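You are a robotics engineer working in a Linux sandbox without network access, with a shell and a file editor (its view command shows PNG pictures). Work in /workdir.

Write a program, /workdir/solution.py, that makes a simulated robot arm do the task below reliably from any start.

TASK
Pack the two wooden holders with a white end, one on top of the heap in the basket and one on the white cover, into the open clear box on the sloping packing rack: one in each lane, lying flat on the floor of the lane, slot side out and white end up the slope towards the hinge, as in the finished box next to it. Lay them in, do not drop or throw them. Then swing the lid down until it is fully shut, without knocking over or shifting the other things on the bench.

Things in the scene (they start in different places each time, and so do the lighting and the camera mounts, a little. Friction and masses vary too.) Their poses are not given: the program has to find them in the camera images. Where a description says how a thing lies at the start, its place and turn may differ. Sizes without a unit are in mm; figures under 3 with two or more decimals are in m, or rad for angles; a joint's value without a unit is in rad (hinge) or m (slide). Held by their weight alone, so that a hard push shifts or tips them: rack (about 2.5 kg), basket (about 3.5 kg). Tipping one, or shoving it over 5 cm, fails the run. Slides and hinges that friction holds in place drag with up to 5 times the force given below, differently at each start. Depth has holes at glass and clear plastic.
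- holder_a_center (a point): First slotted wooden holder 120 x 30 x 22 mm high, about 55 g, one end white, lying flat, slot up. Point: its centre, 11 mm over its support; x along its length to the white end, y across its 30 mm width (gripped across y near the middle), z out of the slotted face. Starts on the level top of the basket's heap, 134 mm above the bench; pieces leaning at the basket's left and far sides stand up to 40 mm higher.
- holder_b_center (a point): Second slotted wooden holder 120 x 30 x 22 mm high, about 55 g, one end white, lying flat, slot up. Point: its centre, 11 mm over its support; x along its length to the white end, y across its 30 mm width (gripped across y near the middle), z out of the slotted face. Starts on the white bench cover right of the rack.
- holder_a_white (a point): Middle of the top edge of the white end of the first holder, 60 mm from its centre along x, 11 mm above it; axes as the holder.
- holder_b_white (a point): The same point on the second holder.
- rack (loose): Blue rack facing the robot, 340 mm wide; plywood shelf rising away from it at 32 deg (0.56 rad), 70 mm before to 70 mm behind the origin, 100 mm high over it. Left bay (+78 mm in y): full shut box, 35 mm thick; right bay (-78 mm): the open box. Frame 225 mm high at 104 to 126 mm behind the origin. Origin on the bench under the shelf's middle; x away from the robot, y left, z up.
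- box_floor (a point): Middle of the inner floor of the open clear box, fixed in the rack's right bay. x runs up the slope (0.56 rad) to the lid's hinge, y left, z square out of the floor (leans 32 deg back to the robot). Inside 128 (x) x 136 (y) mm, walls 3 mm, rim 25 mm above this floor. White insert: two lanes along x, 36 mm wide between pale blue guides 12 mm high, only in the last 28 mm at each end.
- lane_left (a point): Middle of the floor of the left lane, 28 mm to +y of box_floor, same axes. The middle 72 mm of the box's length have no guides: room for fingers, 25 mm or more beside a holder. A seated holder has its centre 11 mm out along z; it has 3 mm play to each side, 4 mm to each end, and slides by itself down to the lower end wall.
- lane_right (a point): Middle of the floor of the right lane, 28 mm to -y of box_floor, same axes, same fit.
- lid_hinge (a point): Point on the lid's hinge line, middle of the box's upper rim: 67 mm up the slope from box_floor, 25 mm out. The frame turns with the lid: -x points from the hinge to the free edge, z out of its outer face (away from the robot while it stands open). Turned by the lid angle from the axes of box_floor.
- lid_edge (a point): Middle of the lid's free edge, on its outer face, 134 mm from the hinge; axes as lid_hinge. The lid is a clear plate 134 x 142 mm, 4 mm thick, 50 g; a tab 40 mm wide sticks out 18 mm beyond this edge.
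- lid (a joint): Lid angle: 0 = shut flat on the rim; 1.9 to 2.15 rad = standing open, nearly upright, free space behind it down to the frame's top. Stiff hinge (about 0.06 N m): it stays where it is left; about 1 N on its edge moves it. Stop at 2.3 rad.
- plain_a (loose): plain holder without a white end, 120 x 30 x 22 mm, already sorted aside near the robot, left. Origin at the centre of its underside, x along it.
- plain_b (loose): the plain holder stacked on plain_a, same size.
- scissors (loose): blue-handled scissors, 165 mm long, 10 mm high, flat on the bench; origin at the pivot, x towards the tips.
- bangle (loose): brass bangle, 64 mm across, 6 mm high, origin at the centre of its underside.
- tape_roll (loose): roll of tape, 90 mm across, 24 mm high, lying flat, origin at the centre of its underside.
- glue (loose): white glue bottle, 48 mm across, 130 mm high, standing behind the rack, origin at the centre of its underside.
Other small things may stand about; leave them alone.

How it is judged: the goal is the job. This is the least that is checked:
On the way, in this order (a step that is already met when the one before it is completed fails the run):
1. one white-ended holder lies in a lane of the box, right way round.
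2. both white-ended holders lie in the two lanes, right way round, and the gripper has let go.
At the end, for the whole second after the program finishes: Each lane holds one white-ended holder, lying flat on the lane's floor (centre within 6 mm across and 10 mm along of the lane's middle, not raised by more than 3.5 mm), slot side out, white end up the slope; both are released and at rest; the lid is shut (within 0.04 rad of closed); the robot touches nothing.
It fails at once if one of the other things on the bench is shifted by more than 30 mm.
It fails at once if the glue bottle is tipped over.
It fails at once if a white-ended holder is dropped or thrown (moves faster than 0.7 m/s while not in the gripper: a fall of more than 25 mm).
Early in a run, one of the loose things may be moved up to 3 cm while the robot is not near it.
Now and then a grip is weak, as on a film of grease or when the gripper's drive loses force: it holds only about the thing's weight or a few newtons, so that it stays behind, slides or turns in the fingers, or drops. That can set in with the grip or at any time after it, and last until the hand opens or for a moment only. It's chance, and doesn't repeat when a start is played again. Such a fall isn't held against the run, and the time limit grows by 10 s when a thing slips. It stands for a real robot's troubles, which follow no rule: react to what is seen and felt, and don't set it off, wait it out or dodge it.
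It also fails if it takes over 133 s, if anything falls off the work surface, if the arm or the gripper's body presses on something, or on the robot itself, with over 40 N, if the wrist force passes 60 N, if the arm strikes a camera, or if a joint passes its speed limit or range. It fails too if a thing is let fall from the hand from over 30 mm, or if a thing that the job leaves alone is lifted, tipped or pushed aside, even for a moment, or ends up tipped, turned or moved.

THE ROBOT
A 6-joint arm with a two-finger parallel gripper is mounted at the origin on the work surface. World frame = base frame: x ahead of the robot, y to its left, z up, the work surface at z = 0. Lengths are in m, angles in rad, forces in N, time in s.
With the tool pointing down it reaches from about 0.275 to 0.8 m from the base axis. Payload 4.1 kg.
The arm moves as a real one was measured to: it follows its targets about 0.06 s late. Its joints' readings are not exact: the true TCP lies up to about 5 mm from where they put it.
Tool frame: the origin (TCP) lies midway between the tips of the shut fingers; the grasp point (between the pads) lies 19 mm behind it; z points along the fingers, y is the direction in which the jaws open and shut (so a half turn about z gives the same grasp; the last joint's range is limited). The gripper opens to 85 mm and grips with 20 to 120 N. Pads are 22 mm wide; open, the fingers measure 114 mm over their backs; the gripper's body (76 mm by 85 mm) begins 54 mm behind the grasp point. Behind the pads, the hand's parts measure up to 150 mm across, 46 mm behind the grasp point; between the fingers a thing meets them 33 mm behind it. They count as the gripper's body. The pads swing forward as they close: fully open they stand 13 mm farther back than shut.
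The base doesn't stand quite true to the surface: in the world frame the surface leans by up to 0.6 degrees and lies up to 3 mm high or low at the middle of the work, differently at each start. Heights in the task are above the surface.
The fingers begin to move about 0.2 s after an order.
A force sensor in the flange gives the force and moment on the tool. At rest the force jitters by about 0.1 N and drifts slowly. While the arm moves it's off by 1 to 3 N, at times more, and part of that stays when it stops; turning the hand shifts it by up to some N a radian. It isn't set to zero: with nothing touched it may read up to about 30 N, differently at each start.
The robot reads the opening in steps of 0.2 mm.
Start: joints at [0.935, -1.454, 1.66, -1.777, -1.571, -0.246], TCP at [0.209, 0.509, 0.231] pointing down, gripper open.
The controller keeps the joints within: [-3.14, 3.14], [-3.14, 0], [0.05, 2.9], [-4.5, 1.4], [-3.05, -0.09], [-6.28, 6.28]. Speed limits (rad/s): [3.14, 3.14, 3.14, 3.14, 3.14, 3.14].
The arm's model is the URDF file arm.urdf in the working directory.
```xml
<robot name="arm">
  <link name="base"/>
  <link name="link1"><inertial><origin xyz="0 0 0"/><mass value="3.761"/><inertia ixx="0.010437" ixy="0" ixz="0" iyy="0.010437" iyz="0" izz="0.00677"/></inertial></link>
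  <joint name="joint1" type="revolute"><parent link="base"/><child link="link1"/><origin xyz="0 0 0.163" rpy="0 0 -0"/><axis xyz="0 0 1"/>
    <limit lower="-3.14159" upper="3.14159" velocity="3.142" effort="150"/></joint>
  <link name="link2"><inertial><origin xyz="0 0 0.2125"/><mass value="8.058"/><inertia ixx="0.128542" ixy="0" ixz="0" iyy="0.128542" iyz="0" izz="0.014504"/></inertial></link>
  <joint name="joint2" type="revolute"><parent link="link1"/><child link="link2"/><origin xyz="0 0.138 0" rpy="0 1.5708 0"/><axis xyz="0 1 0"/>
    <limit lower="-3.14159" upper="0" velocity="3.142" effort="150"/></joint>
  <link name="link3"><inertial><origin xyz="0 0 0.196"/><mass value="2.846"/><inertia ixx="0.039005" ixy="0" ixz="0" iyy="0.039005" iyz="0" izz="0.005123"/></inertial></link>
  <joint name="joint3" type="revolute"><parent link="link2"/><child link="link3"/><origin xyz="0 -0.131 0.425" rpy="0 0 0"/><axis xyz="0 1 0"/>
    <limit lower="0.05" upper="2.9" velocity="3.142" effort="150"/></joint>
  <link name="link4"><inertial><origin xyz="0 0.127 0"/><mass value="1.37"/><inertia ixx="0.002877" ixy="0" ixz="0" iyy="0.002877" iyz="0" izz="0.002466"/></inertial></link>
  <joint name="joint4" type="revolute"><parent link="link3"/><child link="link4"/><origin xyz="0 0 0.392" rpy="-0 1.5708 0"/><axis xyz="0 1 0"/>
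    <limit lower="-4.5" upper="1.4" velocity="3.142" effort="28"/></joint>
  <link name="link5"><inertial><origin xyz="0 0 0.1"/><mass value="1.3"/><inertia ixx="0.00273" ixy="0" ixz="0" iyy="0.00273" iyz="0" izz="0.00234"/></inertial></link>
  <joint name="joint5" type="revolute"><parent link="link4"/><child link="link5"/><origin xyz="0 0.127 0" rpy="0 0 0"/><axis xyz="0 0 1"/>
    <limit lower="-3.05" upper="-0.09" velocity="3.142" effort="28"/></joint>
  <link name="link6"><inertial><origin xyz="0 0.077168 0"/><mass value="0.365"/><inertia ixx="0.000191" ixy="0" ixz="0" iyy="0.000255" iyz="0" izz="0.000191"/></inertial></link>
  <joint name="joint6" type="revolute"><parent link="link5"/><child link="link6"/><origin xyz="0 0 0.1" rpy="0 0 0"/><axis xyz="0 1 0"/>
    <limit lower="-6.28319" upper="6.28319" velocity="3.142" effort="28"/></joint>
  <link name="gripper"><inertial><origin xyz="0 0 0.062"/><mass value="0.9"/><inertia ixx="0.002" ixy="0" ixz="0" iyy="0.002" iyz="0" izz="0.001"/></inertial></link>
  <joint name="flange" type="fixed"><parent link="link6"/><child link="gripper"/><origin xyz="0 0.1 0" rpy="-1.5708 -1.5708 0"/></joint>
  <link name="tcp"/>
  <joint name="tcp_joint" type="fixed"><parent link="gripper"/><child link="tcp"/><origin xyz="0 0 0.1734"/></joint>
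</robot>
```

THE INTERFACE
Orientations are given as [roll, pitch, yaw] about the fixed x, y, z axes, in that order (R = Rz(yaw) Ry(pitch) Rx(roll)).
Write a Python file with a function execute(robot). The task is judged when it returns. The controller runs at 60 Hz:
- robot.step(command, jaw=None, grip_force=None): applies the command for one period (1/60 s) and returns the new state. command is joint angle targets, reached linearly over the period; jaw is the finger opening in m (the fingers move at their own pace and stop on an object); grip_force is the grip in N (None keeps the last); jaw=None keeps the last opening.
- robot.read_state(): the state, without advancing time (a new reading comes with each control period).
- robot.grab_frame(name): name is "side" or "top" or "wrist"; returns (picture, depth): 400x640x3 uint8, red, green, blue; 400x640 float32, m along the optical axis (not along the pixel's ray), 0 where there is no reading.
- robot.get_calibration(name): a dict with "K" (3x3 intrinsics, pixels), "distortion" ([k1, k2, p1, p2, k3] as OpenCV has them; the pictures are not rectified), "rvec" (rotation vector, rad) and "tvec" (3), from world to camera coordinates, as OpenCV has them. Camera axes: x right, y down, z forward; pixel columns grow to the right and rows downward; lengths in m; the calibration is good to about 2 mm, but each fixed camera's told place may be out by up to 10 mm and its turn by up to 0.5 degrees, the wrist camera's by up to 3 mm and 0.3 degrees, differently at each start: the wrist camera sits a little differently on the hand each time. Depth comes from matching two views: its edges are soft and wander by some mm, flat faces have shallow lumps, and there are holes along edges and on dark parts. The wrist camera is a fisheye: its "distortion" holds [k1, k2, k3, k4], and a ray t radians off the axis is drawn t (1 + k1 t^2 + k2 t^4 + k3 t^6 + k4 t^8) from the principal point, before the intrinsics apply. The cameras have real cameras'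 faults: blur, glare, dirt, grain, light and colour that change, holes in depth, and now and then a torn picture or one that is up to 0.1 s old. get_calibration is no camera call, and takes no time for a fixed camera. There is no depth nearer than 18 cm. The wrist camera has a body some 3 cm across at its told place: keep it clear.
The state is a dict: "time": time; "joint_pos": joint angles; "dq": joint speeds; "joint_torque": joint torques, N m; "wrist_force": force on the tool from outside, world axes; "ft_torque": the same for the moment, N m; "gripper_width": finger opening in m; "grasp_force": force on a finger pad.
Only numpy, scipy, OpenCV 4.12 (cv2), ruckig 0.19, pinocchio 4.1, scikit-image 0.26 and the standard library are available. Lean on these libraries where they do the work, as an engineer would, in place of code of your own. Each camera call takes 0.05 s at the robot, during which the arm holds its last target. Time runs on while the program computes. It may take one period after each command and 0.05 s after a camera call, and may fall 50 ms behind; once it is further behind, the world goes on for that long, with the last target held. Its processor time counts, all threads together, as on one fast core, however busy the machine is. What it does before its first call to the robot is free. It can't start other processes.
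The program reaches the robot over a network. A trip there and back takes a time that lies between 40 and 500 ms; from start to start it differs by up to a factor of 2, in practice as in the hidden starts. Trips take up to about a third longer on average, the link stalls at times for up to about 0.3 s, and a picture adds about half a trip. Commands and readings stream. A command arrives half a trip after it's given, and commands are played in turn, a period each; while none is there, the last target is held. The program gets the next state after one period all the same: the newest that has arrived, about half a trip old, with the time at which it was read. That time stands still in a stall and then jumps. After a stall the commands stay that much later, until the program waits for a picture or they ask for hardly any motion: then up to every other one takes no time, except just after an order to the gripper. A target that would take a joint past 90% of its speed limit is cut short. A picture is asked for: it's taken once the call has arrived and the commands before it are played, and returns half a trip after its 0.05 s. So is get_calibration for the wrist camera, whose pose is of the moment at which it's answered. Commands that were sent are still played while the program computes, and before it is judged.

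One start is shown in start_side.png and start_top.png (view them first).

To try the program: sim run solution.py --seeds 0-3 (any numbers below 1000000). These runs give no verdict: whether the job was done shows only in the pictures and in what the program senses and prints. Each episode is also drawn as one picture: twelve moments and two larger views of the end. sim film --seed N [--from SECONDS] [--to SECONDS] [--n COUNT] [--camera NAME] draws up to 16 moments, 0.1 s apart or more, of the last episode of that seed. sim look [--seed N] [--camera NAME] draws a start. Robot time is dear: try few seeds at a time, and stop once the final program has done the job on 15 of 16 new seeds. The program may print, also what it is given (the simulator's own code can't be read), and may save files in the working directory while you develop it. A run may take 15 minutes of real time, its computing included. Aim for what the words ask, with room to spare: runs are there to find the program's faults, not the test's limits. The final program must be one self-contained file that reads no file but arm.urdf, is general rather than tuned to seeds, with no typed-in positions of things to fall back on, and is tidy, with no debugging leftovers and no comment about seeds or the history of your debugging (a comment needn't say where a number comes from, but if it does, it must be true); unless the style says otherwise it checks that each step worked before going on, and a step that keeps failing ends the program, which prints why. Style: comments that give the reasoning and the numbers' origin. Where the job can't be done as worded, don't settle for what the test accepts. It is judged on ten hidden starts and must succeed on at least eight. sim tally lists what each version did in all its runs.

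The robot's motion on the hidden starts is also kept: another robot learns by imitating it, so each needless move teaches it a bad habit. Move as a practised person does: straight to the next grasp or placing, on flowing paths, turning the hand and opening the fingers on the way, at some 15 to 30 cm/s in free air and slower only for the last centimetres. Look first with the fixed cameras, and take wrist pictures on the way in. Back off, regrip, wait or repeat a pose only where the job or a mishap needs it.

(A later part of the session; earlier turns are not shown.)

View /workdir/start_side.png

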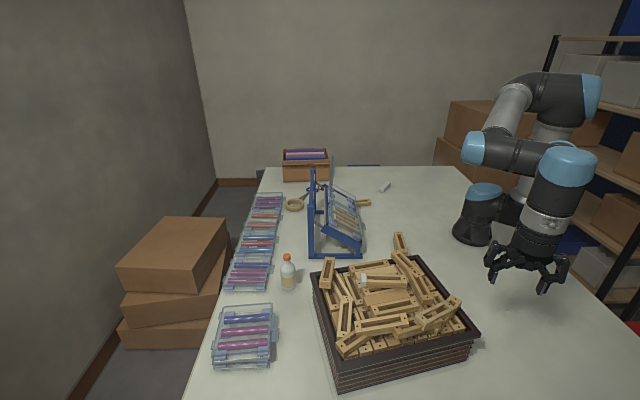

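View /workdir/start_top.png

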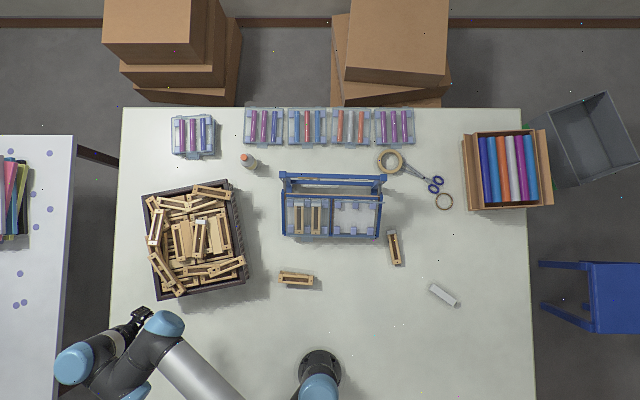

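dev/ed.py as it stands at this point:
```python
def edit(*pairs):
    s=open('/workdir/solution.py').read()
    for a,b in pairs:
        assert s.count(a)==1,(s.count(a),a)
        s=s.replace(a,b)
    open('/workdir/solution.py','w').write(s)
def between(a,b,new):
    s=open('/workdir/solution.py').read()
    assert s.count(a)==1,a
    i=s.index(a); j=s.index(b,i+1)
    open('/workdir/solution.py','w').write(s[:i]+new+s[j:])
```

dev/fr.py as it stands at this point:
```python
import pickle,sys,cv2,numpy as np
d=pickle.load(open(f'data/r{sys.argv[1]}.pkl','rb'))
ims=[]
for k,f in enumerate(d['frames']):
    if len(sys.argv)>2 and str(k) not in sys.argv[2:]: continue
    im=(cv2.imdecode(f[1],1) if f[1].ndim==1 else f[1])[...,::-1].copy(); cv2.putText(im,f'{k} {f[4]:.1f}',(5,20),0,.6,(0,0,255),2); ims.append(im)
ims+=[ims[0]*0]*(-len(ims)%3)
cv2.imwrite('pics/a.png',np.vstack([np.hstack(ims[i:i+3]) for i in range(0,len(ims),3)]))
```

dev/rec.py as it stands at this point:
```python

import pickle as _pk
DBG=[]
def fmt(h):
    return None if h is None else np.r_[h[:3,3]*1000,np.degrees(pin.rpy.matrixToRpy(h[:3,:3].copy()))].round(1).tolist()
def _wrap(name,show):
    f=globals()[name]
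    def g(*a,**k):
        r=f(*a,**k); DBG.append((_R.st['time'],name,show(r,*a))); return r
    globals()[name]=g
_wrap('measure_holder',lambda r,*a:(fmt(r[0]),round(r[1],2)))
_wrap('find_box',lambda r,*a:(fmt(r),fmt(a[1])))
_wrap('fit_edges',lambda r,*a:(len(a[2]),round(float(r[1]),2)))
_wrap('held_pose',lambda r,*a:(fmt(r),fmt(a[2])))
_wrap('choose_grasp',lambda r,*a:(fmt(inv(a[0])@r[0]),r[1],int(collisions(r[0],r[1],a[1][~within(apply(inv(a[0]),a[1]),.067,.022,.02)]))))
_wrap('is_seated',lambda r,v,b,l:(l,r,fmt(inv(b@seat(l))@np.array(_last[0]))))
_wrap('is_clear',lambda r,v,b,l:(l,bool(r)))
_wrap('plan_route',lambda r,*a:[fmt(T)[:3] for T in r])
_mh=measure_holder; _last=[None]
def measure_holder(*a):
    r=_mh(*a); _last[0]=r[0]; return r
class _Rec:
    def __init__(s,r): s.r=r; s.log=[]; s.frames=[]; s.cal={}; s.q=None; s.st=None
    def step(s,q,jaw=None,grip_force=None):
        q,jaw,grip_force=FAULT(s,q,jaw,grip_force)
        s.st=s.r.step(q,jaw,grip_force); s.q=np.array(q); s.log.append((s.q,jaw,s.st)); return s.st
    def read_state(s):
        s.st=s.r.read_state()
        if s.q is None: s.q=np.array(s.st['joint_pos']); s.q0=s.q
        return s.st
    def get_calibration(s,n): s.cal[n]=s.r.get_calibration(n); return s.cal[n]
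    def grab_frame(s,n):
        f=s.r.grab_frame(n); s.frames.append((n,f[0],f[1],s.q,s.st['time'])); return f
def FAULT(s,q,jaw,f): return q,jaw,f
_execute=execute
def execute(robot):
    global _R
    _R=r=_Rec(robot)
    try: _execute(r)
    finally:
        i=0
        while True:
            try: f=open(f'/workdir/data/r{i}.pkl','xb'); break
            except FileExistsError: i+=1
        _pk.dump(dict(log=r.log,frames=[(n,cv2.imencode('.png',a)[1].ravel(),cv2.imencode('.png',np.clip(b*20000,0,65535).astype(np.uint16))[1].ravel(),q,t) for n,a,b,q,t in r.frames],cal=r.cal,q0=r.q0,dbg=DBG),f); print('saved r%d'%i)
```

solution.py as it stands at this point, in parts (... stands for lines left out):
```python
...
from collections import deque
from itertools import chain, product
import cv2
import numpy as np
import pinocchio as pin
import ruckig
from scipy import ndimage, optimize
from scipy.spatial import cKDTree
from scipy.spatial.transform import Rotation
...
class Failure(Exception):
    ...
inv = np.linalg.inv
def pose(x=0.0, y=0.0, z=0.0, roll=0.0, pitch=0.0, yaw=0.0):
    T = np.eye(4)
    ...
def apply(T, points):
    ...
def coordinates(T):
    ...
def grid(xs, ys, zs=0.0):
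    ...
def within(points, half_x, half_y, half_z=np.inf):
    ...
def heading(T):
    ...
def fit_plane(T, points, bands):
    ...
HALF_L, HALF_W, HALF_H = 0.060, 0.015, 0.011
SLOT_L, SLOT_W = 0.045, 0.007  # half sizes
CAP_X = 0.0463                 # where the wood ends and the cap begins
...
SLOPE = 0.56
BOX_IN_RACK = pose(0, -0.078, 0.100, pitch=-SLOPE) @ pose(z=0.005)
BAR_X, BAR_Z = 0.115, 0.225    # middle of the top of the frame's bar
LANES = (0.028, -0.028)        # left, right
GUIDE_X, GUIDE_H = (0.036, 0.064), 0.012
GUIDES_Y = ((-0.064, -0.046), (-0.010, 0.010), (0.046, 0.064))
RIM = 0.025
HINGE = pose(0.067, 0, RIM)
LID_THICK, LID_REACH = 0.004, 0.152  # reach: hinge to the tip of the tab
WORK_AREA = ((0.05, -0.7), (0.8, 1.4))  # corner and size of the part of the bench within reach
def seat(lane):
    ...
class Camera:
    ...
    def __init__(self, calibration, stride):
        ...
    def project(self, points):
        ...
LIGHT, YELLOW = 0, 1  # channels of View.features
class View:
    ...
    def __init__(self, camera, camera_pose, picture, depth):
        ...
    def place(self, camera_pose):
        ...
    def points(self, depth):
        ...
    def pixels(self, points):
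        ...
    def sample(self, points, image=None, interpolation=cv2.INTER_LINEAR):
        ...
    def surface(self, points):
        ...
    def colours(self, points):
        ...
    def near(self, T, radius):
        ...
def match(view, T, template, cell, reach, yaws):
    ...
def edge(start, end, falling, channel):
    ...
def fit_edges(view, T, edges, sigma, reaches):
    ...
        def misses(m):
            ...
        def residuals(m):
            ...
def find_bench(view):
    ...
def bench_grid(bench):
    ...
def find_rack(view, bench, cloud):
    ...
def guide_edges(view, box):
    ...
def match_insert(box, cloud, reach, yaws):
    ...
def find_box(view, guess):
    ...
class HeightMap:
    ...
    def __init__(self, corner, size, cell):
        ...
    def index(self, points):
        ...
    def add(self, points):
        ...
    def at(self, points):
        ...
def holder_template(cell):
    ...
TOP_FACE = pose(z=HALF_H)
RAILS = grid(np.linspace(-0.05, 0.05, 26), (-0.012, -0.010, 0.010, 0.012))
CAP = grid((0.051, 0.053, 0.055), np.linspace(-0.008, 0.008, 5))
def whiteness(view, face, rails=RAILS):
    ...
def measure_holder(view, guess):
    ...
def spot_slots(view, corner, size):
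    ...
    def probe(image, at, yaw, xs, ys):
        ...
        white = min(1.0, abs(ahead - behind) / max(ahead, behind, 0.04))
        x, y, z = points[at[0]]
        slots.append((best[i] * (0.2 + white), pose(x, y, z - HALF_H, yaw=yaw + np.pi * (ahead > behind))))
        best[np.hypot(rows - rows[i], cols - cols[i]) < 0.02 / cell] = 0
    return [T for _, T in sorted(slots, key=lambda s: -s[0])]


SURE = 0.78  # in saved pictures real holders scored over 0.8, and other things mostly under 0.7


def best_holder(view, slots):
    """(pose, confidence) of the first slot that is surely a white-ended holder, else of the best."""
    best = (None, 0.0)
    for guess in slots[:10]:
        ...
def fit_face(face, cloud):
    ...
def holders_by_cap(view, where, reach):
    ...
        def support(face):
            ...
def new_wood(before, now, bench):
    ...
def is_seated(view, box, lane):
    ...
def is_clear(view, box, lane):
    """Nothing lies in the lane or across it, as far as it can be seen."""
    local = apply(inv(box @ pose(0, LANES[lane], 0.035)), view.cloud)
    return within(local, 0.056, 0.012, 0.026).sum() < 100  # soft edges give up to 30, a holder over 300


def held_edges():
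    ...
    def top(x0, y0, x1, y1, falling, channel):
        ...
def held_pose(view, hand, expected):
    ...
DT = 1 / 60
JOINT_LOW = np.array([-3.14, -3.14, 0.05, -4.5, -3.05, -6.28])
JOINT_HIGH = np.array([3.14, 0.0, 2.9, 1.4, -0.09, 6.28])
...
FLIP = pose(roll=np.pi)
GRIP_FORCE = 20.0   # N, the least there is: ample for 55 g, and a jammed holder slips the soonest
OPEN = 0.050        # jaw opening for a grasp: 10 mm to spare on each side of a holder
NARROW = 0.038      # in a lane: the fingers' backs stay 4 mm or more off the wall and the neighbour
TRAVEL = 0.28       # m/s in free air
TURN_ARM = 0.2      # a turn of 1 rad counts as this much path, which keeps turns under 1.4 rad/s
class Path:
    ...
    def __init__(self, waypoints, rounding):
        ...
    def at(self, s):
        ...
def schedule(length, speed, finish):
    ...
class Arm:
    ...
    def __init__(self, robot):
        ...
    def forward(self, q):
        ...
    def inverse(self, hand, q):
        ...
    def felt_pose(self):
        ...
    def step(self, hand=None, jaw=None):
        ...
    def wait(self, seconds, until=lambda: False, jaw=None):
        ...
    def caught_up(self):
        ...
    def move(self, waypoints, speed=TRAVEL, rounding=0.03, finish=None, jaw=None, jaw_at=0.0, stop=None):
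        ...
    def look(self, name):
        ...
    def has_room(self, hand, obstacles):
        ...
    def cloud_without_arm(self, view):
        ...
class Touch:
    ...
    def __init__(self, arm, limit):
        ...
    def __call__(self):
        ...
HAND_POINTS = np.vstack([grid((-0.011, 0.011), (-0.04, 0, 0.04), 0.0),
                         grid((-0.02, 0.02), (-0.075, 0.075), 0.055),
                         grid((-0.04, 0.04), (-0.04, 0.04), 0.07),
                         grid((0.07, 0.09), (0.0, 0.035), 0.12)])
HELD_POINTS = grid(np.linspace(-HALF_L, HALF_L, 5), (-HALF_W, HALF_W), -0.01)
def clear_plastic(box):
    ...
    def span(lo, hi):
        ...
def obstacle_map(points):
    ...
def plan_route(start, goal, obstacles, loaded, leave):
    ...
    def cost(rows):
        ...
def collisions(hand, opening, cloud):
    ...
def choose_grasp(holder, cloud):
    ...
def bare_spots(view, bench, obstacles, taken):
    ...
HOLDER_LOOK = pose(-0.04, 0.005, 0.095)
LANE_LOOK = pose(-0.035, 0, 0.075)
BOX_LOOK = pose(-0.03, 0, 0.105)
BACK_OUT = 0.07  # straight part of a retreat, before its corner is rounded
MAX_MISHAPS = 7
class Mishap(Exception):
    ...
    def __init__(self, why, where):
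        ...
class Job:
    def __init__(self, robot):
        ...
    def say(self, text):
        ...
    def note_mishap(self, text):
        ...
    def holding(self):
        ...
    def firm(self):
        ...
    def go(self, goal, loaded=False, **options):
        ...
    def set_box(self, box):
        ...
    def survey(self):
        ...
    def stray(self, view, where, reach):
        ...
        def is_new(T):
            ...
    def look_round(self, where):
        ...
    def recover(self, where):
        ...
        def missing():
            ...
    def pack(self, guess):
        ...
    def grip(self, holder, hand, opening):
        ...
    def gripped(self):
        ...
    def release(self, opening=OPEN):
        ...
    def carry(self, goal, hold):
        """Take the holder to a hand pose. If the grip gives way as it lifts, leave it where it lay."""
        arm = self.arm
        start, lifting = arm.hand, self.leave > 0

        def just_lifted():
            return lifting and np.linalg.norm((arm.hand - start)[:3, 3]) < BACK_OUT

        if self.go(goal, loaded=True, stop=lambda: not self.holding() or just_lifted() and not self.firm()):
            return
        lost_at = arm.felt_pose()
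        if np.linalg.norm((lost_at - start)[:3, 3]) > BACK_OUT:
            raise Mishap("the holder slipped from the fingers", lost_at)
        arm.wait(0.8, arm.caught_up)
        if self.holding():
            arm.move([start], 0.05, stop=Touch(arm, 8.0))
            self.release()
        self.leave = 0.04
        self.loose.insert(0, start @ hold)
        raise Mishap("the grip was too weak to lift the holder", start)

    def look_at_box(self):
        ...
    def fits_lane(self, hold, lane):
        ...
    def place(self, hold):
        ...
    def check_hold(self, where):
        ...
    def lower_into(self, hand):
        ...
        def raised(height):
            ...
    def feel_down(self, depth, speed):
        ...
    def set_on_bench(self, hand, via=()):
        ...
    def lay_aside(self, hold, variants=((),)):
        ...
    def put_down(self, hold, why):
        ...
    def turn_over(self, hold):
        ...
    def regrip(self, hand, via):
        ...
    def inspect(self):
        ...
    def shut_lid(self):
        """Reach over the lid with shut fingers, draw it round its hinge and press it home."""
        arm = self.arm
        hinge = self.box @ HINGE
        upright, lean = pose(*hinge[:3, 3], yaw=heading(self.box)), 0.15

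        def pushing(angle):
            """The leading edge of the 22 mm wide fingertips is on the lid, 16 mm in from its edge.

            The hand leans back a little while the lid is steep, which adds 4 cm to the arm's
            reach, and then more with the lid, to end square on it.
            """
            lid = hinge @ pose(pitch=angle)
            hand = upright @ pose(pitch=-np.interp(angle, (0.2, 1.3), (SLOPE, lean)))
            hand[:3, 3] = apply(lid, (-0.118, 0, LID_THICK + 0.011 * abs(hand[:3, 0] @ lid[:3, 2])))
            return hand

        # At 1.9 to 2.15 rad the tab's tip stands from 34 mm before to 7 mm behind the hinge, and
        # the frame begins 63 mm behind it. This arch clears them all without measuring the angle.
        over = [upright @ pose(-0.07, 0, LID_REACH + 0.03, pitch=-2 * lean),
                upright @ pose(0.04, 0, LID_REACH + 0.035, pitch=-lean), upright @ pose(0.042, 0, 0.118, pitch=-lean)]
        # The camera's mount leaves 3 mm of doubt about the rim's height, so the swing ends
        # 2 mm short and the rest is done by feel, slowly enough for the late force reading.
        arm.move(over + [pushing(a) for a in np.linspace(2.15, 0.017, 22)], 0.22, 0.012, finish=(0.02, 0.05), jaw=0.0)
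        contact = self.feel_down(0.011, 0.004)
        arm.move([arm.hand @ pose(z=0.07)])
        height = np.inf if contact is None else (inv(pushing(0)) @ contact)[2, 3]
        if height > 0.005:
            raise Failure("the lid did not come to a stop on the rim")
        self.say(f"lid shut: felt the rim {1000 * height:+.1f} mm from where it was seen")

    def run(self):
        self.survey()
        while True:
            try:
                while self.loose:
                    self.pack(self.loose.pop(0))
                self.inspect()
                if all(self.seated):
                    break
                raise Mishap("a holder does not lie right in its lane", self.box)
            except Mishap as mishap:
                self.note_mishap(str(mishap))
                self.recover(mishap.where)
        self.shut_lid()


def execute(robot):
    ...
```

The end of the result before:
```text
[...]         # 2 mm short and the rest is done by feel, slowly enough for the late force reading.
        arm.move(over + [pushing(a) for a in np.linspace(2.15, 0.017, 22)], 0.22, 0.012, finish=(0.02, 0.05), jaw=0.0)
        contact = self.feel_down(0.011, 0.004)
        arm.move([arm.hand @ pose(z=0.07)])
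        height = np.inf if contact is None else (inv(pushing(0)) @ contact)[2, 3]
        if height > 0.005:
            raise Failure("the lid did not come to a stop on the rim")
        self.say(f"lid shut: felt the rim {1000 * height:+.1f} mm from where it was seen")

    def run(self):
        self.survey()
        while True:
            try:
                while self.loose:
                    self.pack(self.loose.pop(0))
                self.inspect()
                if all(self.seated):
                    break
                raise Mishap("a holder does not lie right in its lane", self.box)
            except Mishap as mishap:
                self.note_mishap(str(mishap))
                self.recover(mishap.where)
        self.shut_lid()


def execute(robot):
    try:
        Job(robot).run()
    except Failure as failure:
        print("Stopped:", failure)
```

```bash
cd /workdir; python3 - <<'E'
import sys; sys.path.insert(0,'dev')
from ed import *
edit(('''        if np.linalg.norm((lost_at - start)[:3, 3]) > BACK_OUT:
            raise Mishap("the holder slipped from the fingers", lost_at)
        arm.wait(0.8, arm.caught_up)
        if self.holding():''','''        if not lifting or np.linalg.norm((lost_at - start)[:3, 3]) > BACK_OUT:
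            raise Mishap("the holder slipped from the fingers", lost_at)
        arm.wait(0.8, arm.caught_up)
        if self.holding() and self.firm():  # it gave way for a moment only
            self.leave = BACK_OUT / 2
            return self.carry(goal, hold)
        if self.holding():'''),
("                while self.loose:","                while self.loose and not all(self.seated):"),
("SURE = 0.78  # in saved pictures real holders scored over 0.8, and other things mostly under 0.7","SURE = 0.78  # white-ended holders score over 0.8, other things seldom over 0.7 (measured)"),
("  # soft edges give up to 30, a holder over 300","  # smeared edges give tens, a holder hundreds"),
('''        over = [upright @ pose(-0.07, 0, LID_REACH + 0.03, pitch=-2 * lean),
                upright @ pose(0.04, 0, LID_REACH + 0.035, pitch=-lean), upright''','''        over = [upright @ pose(-0.07, 0, LID_REACH + 0.03, pitch=-2 * lean),
                upright @ pose(0.04, 0, LID_REACH + 0.035, pitch=-lean),
                upright'''))
import cv2,numpy as np,time
cv2.setNumThreads(1)
P=np.random.rand(1,180000,3)+1;K=np.eye(3);z=np.zeros(3)
t=time.time();cv2.projectPoints(P[0],z,z,K,np.ones(5));t1=time.time();cv2.fisheye.projectPoints(P,z,z,K,np.ones(4));print(t1-t,time.time()-t1)
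exec(open('solution.py').read())
import pickle;c=Camera(pickle.load(open('data/g0.pkl','rb'))['top'][0],1);t=time.time();c.project(P[0]);print(time.time()-t)
E
sed 's/try: _execute(r)/try: _execute(r); r.grab_frame("top"); r.grab_frame("wrist")/' dev/rec.py | cat solution.py - > dev/try.py; sim run dev/try.py --seeds 30-32 | grep -v "printed\|drawn"
cat > dev/t14.py <<'E'
exec(open('dev/rp.py').read())
rows=[]
for r in sys.argv[1:]:
    d,V=load(r); a,b=V[0].im.astype(float),V[-2].im.astype(float); b*=np.median(a[150:300,150:480],axis=(0,1))/np.median(b[150:300,150:480],axis=(0,1))
    c=np.dstack([a.mean(2),b.mean(2),b.mean(2)]).clip(0,255).astype(np.uint8)
    rows.append(np.hstack([cv2.resize(c[120:330,110:480],None,fx=3,fy=3,interpolation=cv2.INTER_CUBIC),cv2.resize(V[-1].im[:,110:530,::-1],(662,630))]))
cv2.imwrite('pics/a.png',np.vstack(rows))
E
python3 dev/t14.py 36 37 38
```

View /workdir/pics/a.png

```text
0.07548284530639648 0.018043994903564453
0.0027513504028320312
seed 30: ran (34.55 s, 0.62 s of it while the program computed)
  peaks (forces smoothed over 0.04 s; joint_speed as a share of its limit): {'wrist_N': 21.97, 'joint_speed': 0.42}
     10.6 s  laid a holder in the left lane
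     16.2 s  the grip was too weak to lift the holder
     24.4 s  laid a holder in the right lane
     32.0 s  lid shut: felt the rim +0.1 mm from where it was seen
    saved r38
seed 31: ran (30.11 s, 0.55 s of it while the program computed)
  peaks (forces smoothed over 0.04 s; joint_speed as a share of its limit): {'wrist_N': 16.53, 'joint_speed': 0.44}
     10.6 s  laid a holder in the left lane
     19.9 s  laid a holder in the right lane
     27.4 s  lid shut: felt the rim +0.7 mm from where it was seen
    saved r36
seed 32: ran (32.22 s, 0.55 s of it while the program computed)
  peaks (forces smoothed over 0.04 s; joint_speed as a share of its limit): {'wrist_N': 25.25, 'joint_speed': 0.42}
     11.3 s  laid a holder in the left lane
     20.8 s  laid a holder in the right lane
     29.3 s  lid shut: felt the rim -0.8 mm from where it was seen
    saved r37
3 run
```

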